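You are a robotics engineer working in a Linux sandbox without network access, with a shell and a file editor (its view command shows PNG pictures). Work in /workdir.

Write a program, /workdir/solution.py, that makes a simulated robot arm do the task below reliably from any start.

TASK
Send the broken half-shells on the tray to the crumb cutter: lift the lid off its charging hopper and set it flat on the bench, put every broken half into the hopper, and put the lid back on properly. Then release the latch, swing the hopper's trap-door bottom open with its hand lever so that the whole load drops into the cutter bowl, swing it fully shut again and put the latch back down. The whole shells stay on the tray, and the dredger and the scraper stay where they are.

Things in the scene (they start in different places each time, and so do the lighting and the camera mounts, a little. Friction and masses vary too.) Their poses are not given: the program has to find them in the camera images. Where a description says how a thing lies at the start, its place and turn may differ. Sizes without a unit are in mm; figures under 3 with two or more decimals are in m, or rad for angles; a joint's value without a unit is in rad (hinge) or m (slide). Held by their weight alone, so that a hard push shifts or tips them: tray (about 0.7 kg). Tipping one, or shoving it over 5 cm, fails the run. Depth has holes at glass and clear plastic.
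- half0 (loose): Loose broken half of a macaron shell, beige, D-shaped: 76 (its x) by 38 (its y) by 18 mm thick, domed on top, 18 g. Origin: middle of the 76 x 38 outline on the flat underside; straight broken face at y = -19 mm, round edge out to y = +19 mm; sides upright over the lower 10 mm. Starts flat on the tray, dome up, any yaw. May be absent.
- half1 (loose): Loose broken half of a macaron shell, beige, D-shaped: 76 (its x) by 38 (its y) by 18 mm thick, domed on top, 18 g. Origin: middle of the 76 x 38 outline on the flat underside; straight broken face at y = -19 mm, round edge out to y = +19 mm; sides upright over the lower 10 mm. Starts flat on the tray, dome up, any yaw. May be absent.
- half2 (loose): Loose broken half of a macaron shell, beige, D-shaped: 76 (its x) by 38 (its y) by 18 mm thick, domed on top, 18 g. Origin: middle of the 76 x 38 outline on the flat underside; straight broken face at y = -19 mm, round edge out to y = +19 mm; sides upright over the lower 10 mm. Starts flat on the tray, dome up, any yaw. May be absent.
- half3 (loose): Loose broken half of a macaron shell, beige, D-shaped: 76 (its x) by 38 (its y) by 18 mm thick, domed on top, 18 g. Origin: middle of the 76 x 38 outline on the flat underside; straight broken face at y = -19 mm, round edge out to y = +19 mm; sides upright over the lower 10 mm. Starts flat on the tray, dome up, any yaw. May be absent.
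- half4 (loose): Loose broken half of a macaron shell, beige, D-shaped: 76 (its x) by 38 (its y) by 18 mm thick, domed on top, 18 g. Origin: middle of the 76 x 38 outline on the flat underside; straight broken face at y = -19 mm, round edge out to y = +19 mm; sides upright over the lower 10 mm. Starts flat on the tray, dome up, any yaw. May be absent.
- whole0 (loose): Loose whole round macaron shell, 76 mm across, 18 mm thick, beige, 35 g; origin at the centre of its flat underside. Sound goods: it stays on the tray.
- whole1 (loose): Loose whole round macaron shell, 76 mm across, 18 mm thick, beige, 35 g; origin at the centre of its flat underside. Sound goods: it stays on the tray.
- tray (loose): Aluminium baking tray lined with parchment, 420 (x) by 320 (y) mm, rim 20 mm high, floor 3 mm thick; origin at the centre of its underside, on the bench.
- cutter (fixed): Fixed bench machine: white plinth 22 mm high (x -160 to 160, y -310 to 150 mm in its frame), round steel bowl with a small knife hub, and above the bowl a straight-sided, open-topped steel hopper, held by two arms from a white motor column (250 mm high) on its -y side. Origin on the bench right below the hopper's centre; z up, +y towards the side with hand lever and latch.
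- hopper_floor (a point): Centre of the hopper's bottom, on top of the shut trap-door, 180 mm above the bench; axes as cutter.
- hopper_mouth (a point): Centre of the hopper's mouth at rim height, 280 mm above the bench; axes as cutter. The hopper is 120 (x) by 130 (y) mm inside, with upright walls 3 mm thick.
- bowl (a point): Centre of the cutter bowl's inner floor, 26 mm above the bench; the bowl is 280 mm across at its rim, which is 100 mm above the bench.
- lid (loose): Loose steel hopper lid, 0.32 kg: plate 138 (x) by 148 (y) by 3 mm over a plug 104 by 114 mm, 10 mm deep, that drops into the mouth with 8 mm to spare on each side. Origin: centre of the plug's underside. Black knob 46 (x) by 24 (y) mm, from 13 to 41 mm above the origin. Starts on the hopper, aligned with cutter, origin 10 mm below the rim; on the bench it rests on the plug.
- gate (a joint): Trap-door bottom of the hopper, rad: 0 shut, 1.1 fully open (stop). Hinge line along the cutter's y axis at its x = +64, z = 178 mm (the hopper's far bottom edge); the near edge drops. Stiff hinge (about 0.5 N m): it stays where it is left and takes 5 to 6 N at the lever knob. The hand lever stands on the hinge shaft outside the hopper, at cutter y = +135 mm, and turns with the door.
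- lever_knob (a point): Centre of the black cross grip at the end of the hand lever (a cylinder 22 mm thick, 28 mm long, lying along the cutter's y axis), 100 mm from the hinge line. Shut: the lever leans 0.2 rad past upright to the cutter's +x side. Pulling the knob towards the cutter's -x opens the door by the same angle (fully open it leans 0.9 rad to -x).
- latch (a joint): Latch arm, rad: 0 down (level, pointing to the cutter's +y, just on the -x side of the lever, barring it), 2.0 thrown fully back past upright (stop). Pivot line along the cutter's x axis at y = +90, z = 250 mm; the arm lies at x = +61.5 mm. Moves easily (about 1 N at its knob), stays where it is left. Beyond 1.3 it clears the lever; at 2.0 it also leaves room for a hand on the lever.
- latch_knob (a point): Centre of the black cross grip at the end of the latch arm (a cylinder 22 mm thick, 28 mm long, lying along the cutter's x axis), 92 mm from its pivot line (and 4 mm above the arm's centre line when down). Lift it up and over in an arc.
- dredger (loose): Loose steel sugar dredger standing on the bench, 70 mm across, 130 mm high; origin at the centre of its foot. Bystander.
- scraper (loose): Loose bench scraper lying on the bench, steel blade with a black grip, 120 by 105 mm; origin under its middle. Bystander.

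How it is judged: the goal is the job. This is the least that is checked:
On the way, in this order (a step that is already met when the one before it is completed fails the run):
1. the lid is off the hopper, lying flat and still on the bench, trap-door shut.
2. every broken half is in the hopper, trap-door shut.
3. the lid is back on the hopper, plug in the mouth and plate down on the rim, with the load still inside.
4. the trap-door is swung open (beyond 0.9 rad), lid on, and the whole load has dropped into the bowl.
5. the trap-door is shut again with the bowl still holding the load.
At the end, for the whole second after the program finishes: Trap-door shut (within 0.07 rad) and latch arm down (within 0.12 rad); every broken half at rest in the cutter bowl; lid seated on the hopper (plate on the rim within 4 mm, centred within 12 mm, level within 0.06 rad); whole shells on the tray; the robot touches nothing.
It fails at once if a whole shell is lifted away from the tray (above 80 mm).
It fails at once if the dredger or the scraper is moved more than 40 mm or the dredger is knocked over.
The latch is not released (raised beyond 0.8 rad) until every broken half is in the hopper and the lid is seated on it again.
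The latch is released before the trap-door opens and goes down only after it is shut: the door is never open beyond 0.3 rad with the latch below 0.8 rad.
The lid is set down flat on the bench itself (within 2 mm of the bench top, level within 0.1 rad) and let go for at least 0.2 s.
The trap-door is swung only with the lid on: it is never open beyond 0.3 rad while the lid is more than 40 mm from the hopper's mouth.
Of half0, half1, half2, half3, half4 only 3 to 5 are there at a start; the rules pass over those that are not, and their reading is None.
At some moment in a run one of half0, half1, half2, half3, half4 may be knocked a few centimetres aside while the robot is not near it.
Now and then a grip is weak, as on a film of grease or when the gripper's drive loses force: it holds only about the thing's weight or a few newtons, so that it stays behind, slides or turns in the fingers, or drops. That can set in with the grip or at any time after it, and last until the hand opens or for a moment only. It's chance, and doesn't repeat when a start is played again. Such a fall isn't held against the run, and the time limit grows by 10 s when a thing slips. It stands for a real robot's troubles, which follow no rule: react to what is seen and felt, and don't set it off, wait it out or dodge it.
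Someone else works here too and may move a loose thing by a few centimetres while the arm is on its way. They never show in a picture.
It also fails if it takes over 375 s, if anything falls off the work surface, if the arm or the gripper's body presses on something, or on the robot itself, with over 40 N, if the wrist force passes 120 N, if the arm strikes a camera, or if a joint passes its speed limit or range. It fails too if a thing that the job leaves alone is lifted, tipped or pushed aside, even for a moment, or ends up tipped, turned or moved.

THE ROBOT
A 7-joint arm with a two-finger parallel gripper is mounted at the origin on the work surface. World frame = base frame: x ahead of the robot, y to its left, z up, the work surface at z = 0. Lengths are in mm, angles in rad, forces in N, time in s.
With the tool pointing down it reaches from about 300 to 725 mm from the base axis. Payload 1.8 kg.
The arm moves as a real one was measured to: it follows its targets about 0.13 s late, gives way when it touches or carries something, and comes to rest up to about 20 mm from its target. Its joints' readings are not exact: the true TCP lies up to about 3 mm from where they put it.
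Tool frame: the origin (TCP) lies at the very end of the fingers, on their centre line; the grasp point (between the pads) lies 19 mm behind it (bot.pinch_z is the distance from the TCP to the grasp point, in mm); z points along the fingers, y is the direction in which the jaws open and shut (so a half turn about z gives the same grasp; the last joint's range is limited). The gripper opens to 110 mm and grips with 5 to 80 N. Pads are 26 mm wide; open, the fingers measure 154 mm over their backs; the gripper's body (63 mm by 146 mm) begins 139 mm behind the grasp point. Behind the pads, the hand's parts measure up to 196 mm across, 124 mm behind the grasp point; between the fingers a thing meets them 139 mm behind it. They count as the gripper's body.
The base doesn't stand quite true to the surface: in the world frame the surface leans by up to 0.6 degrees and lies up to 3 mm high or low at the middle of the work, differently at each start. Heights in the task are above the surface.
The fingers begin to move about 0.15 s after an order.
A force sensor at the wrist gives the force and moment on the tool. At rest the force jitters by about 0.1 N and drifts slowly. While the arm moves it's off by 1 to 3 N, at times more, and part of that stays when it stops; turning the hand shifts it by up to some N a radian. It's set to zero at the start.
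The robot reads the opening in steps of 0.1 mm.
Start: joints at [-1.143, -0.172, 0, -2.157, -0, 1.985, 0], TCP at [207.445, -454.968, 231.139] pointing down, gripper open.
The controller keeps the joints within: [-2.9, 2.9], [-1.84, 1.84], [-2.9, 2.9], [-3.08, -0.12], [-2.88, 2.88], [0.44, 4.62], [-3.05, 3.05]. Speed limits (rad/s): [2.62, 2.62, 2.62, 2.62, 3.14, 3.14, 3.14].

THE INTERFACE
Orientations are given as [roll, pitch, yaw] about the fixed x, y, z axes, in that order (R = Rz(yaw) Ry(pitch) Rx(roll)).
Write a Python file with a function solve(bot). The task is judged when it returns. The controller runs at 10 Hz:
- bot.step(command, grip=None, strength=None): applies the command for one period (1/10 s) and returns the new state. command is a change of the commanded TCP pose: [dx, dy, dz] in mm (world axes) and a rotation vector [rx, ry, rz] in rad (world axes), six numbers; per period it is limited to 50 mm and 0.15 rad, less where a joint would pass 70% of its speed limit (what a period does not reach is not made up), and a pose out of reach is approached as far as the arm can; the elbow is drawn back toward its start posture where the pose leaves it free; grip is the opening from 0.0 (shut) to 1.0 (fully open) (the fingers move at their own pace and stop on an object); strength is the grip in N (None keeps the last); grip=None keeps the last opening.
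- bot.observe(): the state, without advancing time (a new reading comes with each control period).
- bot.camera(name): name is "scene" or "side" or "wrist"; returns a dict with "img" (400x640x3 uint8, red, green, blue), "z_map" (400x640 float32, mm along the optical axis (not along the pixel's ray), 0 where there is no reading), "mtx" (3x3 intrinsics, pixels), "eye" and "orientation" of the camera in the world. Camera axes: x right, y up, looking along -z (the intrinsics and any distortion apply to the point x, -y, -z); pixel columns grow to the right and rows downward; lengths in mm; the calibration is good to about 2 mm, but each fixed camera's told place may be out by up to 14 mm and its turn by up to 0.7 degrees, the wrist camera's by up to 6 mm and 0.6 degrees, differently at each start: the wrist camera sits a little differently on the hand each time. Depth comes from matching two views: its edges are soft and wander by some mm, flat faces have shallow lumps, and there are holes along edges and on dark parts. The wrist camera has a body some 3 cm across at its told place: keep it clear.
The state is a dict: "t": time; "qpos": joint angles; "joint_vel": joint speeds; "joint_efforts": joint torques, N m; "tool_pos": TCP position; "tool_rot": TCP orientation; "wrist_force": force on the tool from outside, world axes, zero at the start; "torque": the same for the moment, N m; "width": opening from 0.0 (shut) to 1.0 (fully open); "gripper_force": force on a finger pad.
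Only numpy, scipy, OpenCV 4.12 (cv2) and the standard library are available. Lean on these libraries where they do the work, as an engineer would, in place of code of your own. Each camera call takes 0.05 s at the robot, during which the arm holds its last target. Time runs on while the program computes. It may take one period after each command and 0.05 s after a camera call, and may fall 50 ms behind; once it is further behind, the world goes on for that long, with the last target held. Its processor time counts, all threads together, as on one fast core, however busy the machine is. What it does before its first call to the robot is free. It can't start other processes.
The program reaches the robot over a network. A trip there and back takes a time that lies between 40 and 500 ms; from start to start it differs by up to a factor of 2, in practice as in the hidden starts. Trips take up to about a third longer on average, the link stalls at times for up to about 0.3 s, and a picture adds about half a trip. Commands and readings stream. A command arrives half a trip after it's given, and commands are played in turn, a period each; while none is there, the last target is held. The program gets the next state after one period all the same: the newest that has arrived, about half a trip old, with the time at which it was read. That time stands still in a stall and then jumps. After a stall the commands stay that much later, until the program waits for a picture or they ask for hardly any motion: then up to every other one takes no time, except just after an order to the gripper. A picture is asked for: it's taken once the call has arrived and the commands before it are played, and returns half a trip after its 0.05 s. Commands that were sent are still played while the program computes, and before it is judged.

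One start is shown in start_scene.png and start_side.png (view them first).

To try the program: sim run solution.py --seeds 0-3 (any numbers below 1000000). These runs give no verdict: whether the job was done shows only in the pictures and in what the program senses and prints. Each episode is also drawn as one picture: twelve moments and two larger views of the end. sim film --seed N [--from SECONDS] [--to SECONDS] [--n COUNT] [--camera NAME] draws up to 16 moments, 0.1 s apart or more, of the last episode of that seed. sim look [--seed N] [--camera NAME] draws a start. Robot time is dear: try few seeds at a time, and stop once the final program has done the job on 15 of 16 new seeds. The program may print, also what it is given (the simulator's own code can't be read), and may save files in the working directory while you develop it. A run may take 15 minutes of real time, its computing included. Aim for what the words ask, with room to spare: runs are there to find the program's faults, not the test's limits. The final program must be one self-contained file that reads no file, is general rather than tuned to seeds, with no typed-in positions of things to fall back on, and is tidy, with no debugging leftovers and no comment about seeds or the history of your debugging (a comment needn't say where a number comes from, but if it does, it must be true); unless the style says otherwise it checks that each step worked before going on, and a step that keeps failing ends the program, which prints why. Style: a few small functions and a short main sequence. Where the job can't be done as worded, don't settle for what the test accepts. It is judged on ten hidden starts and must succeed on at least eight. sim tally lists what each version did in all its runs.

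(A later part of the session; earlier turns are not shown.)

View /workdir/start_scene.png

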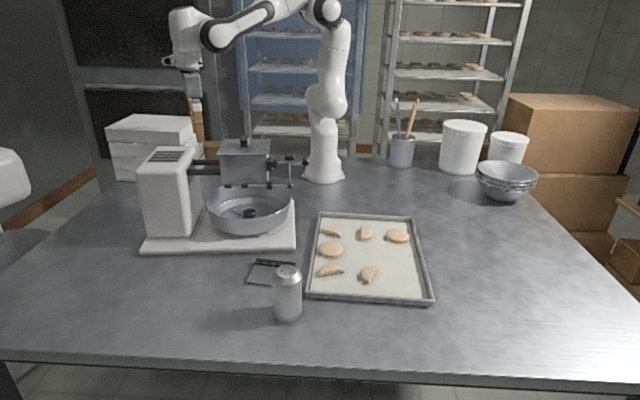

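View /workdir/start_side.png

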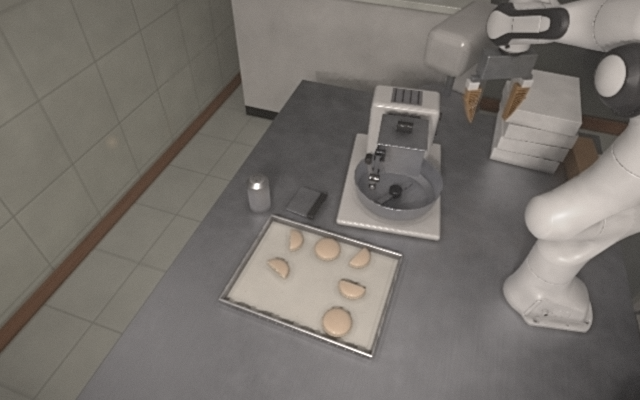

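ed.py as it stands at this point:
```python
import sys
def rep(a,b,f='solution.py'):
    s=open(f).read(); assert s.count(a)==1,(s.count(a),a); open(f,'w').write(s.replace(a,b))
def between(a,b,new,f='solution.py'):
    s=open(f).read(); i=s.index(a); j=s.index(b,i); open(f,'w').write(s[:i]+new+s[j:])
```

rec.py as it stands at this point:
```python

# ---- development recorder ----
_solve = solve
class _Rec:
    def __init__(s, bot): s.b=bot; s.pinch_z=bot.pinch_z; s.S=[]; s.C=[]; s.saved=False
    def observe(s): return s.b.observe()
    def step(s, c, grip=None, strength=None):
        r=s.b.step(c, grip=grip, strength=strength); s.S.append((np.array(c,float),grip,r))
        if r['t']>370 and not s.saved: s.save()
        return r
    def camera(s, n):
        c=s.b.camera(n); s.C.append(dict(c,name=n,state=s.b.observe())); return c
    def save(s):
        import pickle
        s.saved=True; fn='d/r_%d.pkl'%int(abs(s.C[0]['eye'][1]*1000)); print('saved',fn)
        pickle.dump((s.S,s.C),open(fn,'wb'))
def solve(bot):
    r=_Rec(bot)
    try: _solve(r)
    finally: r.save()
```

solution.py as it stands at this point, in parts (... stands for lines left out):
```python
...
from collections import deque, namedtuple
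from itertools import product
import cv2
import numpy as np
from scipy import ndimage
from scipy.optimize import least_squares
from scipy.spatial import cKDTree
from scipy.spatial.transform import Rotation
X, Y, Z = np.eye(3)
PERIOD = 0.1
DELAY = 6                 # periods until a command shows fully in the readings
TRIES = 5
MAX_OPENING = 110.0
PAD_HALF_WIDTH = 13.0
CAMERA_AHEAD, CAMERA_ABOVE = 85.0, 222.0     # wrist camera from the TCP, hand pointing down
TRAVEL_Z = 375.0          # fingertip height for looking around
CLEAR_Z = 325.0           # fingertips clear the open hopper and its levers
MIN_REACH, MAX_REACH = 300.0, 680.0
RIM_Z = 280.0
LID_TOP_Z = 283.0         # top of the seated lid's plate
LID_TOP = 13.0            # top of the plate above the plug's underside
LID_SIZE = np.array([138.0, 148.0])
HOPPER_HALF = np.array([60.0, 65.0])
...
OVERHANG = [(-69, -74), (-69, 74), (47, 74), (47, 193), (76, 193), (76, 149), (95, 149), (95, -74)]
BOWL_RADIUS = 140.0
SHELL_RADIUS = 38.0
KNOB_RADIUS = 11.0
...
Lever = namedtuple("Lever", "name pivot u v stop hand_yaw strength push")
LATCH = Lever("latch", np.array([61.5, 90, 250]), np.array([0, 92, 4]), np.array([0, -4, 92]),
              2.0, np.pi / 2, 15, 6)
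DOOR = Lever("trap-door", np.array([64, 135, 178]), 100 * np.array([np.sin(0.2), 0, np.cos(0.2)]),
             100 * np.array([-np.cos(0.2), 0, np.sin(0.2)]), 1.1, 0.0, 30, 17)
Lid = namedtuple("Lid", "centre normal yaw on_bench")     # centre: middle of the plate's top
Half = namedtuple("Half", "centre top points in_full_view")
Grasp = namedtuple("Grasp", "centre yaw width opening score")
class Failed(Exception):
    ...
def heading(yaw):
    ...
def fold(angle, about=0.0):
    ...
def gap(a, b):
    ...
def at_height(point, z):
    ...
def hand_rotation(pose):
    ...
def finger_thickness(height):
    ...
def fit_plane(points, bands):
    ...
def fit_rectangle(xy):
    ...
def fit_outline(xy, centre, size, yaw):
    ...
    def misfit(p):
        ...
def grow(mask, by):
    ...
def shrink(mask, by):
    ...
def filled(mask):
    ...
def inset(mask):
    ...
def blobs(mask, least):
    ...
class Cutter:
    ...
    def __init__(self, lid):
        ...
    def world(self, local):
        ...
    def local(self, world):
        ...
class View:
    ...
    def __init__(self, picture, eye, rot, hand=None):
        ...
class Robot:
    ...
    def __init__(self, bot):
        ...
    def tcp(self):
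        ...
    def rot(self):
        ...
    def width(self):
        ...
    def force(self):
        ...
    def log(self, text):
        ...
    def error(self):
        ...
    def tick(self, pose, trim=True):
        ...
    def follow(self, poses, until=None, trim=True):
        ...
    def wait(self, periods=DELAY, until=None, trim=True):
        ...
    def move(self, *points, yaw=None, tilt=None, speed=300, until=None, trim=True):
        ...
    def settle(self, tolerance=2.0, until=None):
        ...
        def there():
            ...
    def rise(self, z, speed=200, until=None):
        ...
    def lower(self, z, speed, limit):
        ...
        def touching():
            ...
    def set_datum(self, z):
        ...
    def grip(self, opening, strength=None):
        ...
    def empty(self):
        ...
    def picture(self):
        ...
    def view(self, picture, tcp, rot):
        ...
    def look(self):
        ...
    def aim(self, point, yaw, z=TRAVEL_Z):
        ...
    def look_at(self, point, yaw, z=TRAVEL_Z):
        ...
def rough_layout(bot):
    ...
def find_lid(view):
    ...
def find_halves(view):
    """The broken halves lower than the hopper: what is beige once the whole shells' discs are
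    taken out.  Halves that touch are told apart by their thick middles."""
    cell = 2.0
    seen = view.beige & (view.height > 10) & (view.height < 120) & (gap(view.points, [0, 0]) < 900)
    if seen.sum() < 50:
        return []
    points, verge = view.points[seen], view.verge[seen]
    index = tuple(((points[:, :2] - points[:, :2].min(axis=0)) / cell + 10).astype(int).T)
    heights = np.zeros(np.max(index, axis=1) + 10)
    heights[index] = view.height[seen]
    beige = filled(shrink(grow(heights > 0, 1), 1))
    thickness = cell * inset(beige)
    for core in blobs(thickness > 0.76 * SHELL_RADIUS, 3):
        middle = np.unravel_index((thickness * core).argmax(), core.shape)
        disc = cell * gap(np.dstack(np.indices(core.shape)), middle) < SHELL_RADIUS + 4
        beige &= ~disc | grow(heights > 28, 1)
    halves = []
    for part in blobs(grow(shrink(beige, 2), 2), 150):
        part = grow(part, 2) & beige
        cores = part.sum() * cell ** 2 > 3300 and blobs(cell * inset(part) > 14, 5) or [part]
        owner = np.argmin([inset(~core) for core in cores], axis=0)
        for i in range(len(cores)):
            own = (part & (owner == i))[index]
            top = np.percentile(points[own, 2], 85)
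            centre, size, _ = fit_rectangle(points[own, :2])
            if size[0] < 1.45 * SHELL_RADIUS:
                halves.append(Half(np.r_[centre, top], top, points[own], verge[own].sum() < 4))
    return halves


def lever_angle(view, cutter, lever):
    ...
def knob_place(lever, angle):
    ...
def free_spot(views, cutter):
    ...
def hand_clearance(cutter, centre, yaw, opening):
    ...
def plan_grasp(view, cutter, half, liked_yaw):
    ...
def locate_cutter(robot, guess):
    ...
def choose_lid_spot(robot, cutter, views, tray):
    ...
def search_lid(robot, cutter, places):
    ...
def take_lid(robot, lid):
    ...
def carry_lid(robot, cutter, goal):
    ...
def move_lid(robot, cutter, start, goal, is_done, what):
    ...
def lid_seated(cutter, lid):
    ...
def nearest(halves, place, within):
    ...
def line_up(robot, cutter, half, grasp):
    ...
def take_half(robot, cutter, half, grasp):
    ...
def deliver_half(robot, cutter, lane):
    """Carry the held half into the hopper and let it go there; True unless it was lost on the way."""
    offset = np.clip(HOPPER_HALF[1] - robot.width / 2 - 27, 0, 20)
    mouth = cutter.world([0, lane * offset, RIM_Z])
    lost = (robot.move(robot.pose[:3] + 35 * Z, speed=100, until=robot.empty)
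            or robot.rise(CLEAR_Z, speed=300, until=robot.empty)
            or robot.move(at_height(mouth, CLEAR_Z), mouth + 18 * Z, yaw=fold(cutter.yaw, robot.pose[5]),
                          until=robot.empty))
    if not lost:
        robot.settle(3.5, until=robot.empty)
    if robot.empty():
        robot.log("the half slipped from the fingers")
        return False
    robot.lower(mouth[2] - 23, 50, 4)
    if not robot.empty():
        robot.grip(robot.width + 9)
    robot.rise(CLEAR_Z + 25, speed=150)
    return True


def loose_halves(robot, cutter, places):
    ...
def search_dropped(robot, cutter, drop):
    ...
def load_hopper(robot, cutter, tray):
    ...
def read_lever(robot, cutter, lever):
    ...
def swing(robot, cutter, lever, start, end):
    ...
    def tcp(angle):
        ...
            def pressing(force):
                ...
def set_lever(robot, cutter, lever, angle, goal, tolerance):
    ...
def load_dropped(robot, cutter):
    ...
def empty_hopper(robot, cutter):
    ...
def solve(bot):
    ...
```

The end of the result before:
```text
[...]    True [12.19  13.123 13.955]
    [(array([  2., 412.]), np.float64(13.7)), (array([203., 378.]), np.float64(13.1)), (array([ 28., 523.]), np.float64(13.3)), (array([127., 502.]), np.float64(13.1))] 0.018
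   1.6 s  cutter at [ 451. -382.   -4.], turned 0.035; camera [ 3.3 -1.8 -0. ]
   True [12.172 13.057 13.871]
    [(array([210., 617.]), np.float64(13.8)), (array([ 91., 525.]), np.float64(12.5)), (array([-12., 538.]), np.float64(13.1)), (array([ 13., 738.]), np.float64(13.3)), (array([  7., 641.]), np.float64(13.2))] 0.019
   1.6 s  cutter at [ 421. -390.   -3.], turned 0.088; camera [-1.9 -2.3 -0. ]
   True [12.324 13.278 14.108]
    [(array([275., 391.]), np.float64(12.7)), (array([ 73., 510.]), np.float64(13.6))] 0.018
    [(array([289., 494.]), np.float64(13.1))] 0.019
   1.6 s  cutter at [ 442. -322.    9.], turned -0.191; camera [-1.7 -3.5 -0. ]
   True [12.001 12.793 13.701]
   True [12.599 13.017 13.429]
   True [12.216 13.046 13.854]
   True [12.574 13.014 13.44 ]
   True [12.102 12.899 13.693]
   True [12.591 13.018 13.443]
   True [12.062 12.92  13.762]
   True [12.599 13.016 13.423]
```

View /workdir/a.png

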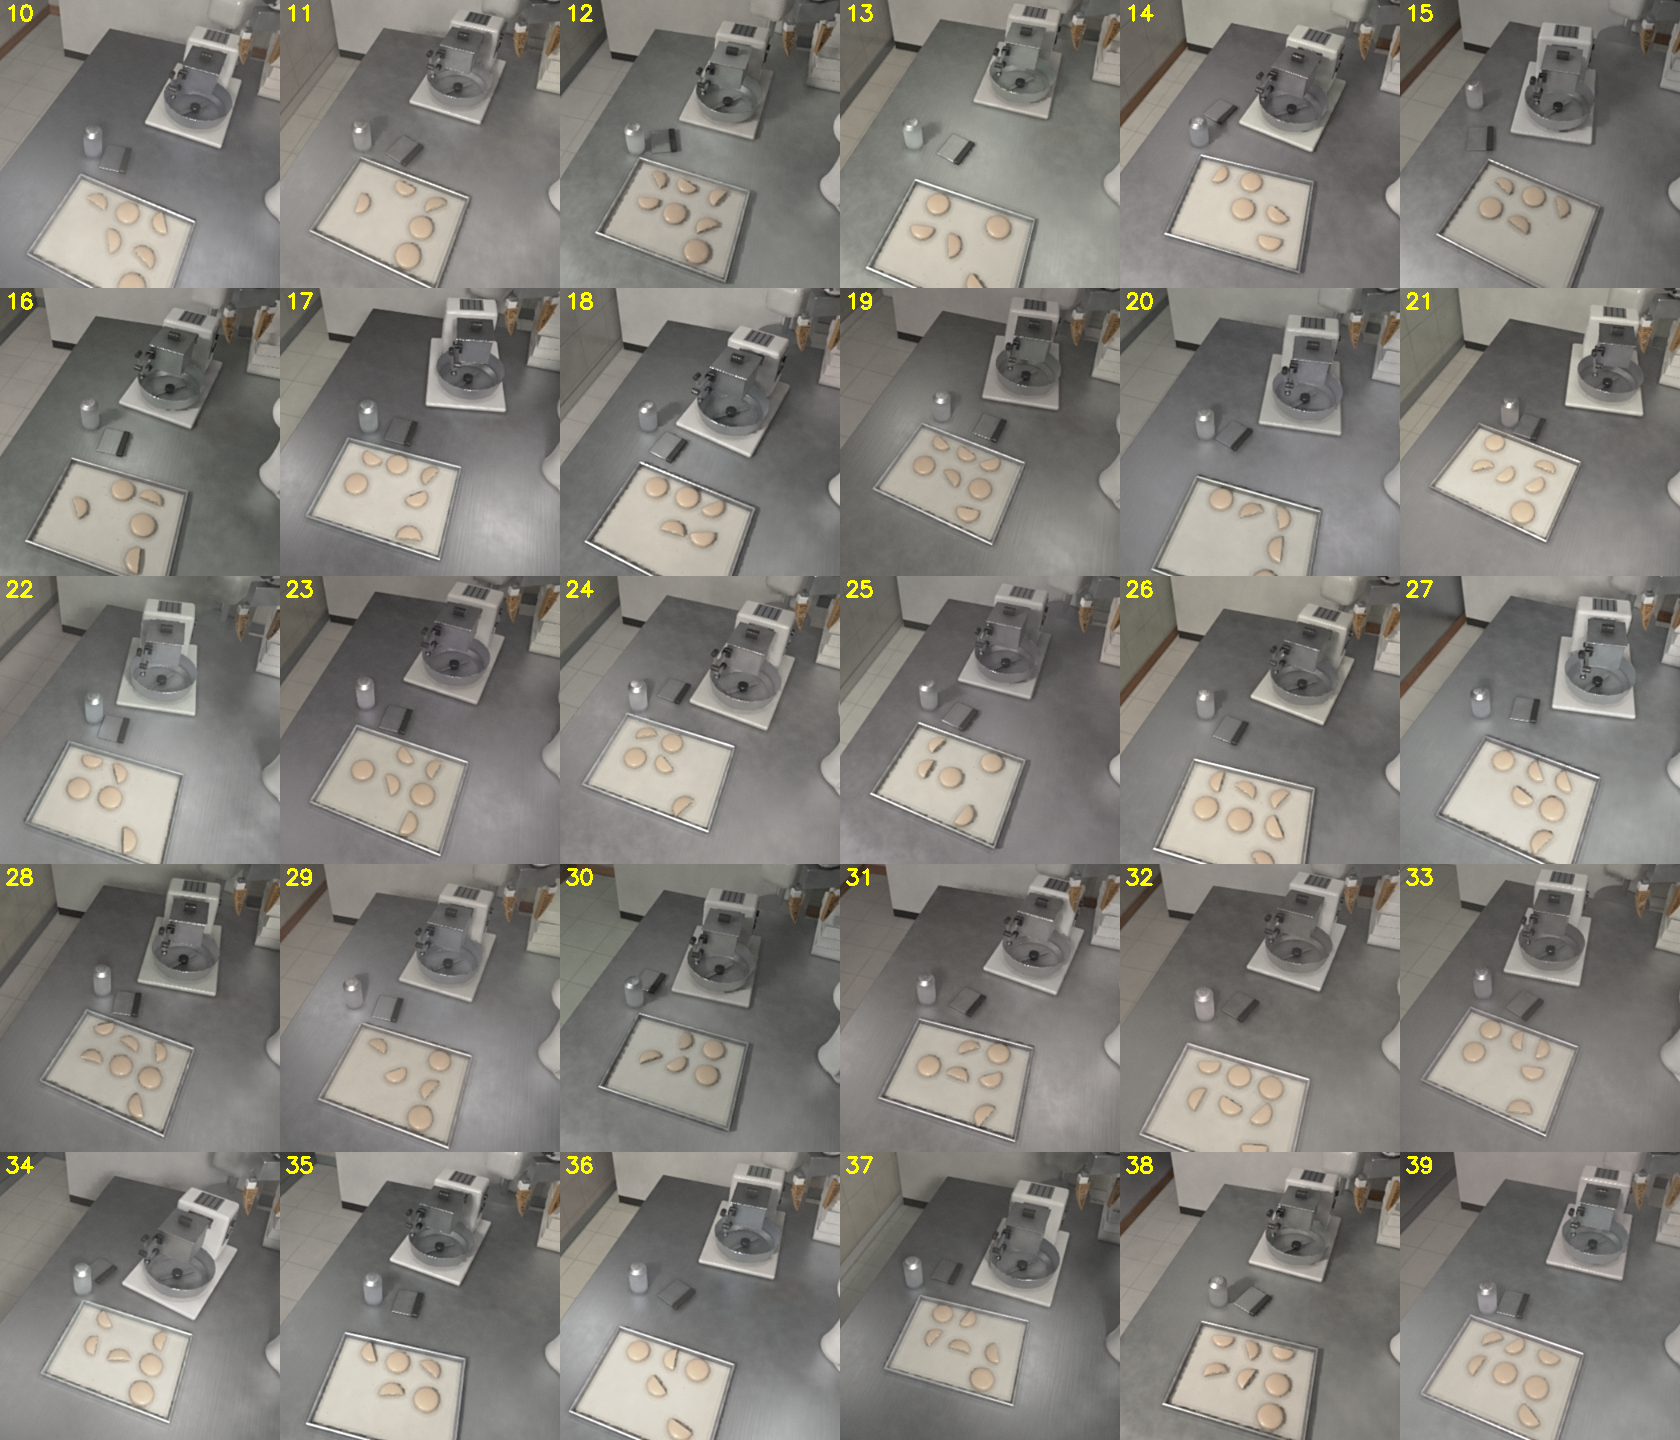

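```bash
cd /workdir; python3 - <<'E'
from ed import *
rep("yaw=fold(cutter.yaw, robot.pose[5]),\n                          until=robot.empty))","yaw=cutter.yaw, until=robot.empty))")
rep("(gap(view.points, [0, 0]) < 900)","(gap(view.points, [0, 0]) < 850)\n    seen &= view.points[..., 0] > 0")
rep("if size[0] < 1.45 * SHELL_RADIUS:","if size[0] < 1.45 * SHELL_RADIUS and size[1] < 2.6 * SHELL_RADIUS:")
rep('''        r=s.b.step(c, grip''','''        if grip==0 and s.g>0: s.k+=1; s.n=0
        s.g=grip; s.n+=1
        if grip==0 and s.k in INJECT and 0<=s.n-INJECT[s.k]*10<5:
            if s.n-INJECT[s.k]*10<1: s.w=s.S[-1][2]['width']; print('   INJECT drop at',s.S[-1][2]['t'],s.S[-1][2]['tool_pos'].round())
            grip=s.w+.08
        r=s.b.step(c, grip''','rec.py')
rep("s.saved=False","s.saved=False; s.g=1; s.k=0; s.n=0",'rec.py')
E
cat > r.sh <<'E'
cd /workdir; (cat solution.py rec.py; echo "INJECT={$2}") > dev.py; sim run dev.py --seeds $1
E
sh r.sh 34; sh r.sh 6 "1:1.2,3:2.5,5:3.5,9:2.6,10:2.2"
```

```text
seed 34: ran (226.26 s, 1.51 s of it while the program computed)
  peaks (forces smoothed over 0.04 s; joint_speed as a share of its limit): {'wrist_N': 16.19, 'joint_speed': 0.52}
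  printed:
       8.9 s  cutter at [ 461. -202.   -4.], turned -0.185; camera [2.5 1.8 0. ]
       8.9 s  spot [ 137.5 -267.5   13. ]
      17.5 s  plate miss -0.4 True
      26.1 s  lid down [-0.5 -3.3 -2.4]
      31.4 s  the lid is on the bench [ 3.5 -5.1 -5.1] [-0.005 -0.     1.   ]
      38.1 s  4 halves on the tray
      41.3 s  grasp [535. 217.   0.] w 37 o 55 s 14.0 top 17.7 hand 152
      47.0 s  floor miss [ 0.4 -0.2  0.6] True
      47.7 s  width 37.5
      56.0 s  half 1 is in the hopper
      59.5 s  grasp [640. 108.  -0.] w 38 o 55 s 14.0 top 17.2 hand 72
      65.5 s  floor miss [0.7 0.3 0.5] True
      66.2 s  width 36.9
      74.8 s  half 2 is in the hopper
      79.4 s  grasp [639. 220.  -0.] w 41 o 57 s 13.9 top 17.5 hand 117
      85.2 s  floor miss [1.7 0.8 0.5] True
      85.8 s  width 34.7
      94.6 s  half 3 is in the hopper
      99.3 s  grasp [425. 109.  -0.] w 40 o 57 s 13.9 top 17.6 hand 90
     104.8 s  floor miss [ 0.3 -0.   0.2] True
     105.4 s  width 34.7
     114.3 s  half 4 is in the hopper
     131.4 s  plate miss -0.6 True
     140.2 s  lid down [ 3.2 -1.3 -0.2]
     143.8 s  the lid is on the hopper [ 4.  -1.1  0. ] [-0.004 -0.004  1.   ]
     151.6 s  knob width 26.1 force [ 0.2 -0.2 -0.2]
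     155.8 s  end err [0.1 8.  5.6] force [ 1.8  2.3 -0.1] w 26.0
     158.8 s  the latch stands at 1.85 rad
     164.7 s  knob width 26.1 force [-0.1 -0.4 -0.4]
     165.5 s  end err [-0.8  4.5  2. ] force [0.5 2.6 1.1] w 26.1
     169.1 s  the latch stands at 1.95 rad
     177.6 s  knob width 25.1 force [-0.2  0.2  0.1]
     182.6 s  end err [-1.3  2.6 -3.9] force [-0.   1.4 15.2] w 25.1
     187.2 s  the trap-door stands at 1.11 rad
     190.8 s  bowl 2917 swept 1 [[-95.0, -70.0, 28.0], [-23.0, -11.0, 43.0], [67.0, 139.0, 92.0]]
     196.4 s  knob width 25.1 force [-0.2  0.3 -0. ]
     201.6 s  end err [ 2.5  0.4 -0.8] force [-12.6   2.    9.5] w 25.0
     206.4 s  the trap-door stands at -0.02 rad
     212.9 s  knob width 26.1 force [-1.  -0.4  0.1]
     218.1 s  end err [ 0.6  1.8 -2.9] force [0.5 0.7 7.5] w 26.2
     222.3 s  the latch stands at -0.01 rad
     224.8 s  the lid is on the hopper [ 3.9 -1.1  0. ] [-0.004 -0.005  1.   ]
     224.8 s  done
    saved d/r_41377.pkl
seed 34 drawn, picture: /workdir/pics/film_10_34.png
1 run
seed 6: stopped at 330.09 s: the program stopped with an error, or used up its computing time (330.09 s, 2.04 s of it while the program computed)
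  peaks (forces smoothed over 0.04 s; joint_speed as a share of its limit): {'wrist_N': 14.02, 'joint_speed': 0.5}; upsets: ['half0 knocked at 21.8 s']
  printed:
    Traceback (most recent call last):
      File "/workdir/dev.py", line 850, in solve
        finally: r.save()
                 ~~~~~~^^
      File "/workdir/dev.py", line 846, in save
        pickle.dump((s.S,s.C),open(fn,'wb'))
        ~~~~~~~~~~~^^^^^^^^^^^^^^^^^^^^^^^^^
    OSError: [Errno 27] File too large
       8.6 s  cutter at [ 442. -322.    9.], turned -0.187; camera [-1.5 -3.6 -0. ]
       8.6 s  spot [ 127.5 -322.5   13. ]
      18.0 s  plate miss -6.7 True
       INJECT drop at 19.0917 [ 442. -323.  286.]
      20.1 s  the lid slipped from the fingers
      28.3 s  plate miss 0.4 True
      36.8 s  lid down [ 1.  -4.4 11.1]
      41.2 s  the lid is on the bench [ 3.5 -5.3 11.7] [-0.002 -0.001  1.   ]
      48.6 s  5 halves on the tray
      51.7 s  grasp [420. 441.  13.] w 39 o 56 s 13.9 top 31.0 hand 508
      57.5 s  floor miss [-0.5 -0.7  0.1] True
      58.1 s  width 35.4
       INJECT drop at 59.875 [421. 439. 220.]
      60.8 s  the half slipped from the fingers
      64.4 s  grasp [636. 329.  12.] w 37 o 55 s 14.0 top 29.7 hand 389
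      70.5 s  floor miss [ 2.1  0.9 -0.4] True
      71.1 s  width 35.2
      80.0 s  half 1 is in the hopper
      85.2 s  grasp [526. 223.  12.] w 37 o 54 s 14.0 top 29.7 hand 201
      91.2 s  floor miss [1.3 0.2 0.1] True
      91.8 s  width 35.2
       INJECT drop at 94.55 [527. 210. 313.]
      95.5 s  the half slipped from the fingers
     100.5 s  grasp [545. 389.  13.] w 37 o 55 s 14.0 top 30.1 hand 372
     106.8 s  floor miss [1. 1. 0.] True
     107.4 s  width 35.2
     117.2 s  half 2 is in the hopper
     122.7 s  grasp [409. 330.  13.] w 37 o 49 s 6.0 top 30.7 hand 381
     128.7 s  floor miss [ 2.5  1.3 -0.2] True
     129.3 s  width 35.4
     138.9 s  half 3 is in the hopper
     149.3 s  grasp [ 391. -106.    9.] w 38 o 56 s 14.0 top 27.7 hand 29
     154.9 s  floor miss [0.4 0.  0.1] True
     155.5 s  width 35.7
     163.8 s  half 4 is in the hopper
     169.4 s  grasp [453. 376.  13.] w 36 o 54 s 14.0 top 30.7 hand 412
     175.8 s  floor miss [2. 2. 0.] True
     176.5 s  width 35.2
       INJECT drop at 178.2583 [455. 374. 154.]
     179.4 s  the half slipped from the fingers
     187.1 s  grasp [339. 246.  12.] w 77 o 88 s 3.4 top 31.9 hand 309
     193.2 s  floor miss [0.5 0.2 1.7] True
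     193.8 s  width 70.2
       INJECT drop at 195.3167 [341. 247.  94.]
     196.4 s  the half slipped from the fingers
     203.9 s  grasp [367. 230.  11.] w 50 o 60 s -5.0 top 31.8 hand 325
     209.7 s  floor miss [-0.8  1.4  1.6] True
     210.2 s  width 37.4
     219.2 s  half 5 is in the hopper
     237.1 s  plate miss 0.2 True
     246.2 s  lid down [ 2.4 -1.7 -0. ]
     249.7 s  the lid is on the hopper [ 2.1 -1.2  0.2] [ 0.001 -0.002  1.   ]
     257.5 s  knob width 26.1 force [-2.6 -1.5 -0.2]
     261.7 s  end err [-0.5 13.9  7.5] force [3.4 1.6 3.3] w 26.1
     264.7 s  the latch stands at 1.79 rad
     269.7 s  knob width 26.1 force [-2.  -1.3 -0.2]
     270.6 s  end err [-1.9  6.9  3.2] force [2.4 2.6 0.6] w 26.1
     273.5 s  the latch stands at 1.90 rad
     283.2 s  knob width 25.1 force [-0.5  0.2 -0.3]
     288.2 s  end err [-4.8 -1.3 -1. ] force [ 1.7 -1.3 13. ] w 25.1
     292.9 s  the trap-door stands at 1.12 rad
     296.5 s  bowl 5973 swept 4 [[-123.0, -66.0, 29.0], [-73.0, 31.0, 45.0], [7.0, 110.0, 63.0]]
     302.5 s  knob width 25.0 force [-1.9  0.1 -0.1]
     307.5 s  end err [ 4.7 -1.9 -3.2] force [-10.6   2.3   6.8] w 24.8
     311.9 s  the trap-door stands at 0.03 rad
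     318.0 s  knob width 26.1 force [-2.1 -1.9 -0.4]
     323.0 s  end err [-4.6  2.1 -3.1] force [-2.8  1.1  8.8] w 26.1
     327.5 s  the latch stands at -0.01 rad
     330.0 s  the lid is on the hopper [ 1.7 -1.5  0.1] [ 0.001 -0.002  1.   ]
     330.0 s  done
    saved d/r_46199.pkl
seed 6 drawn, picture: /workdir/pics/film_11_6.png
1 run
```

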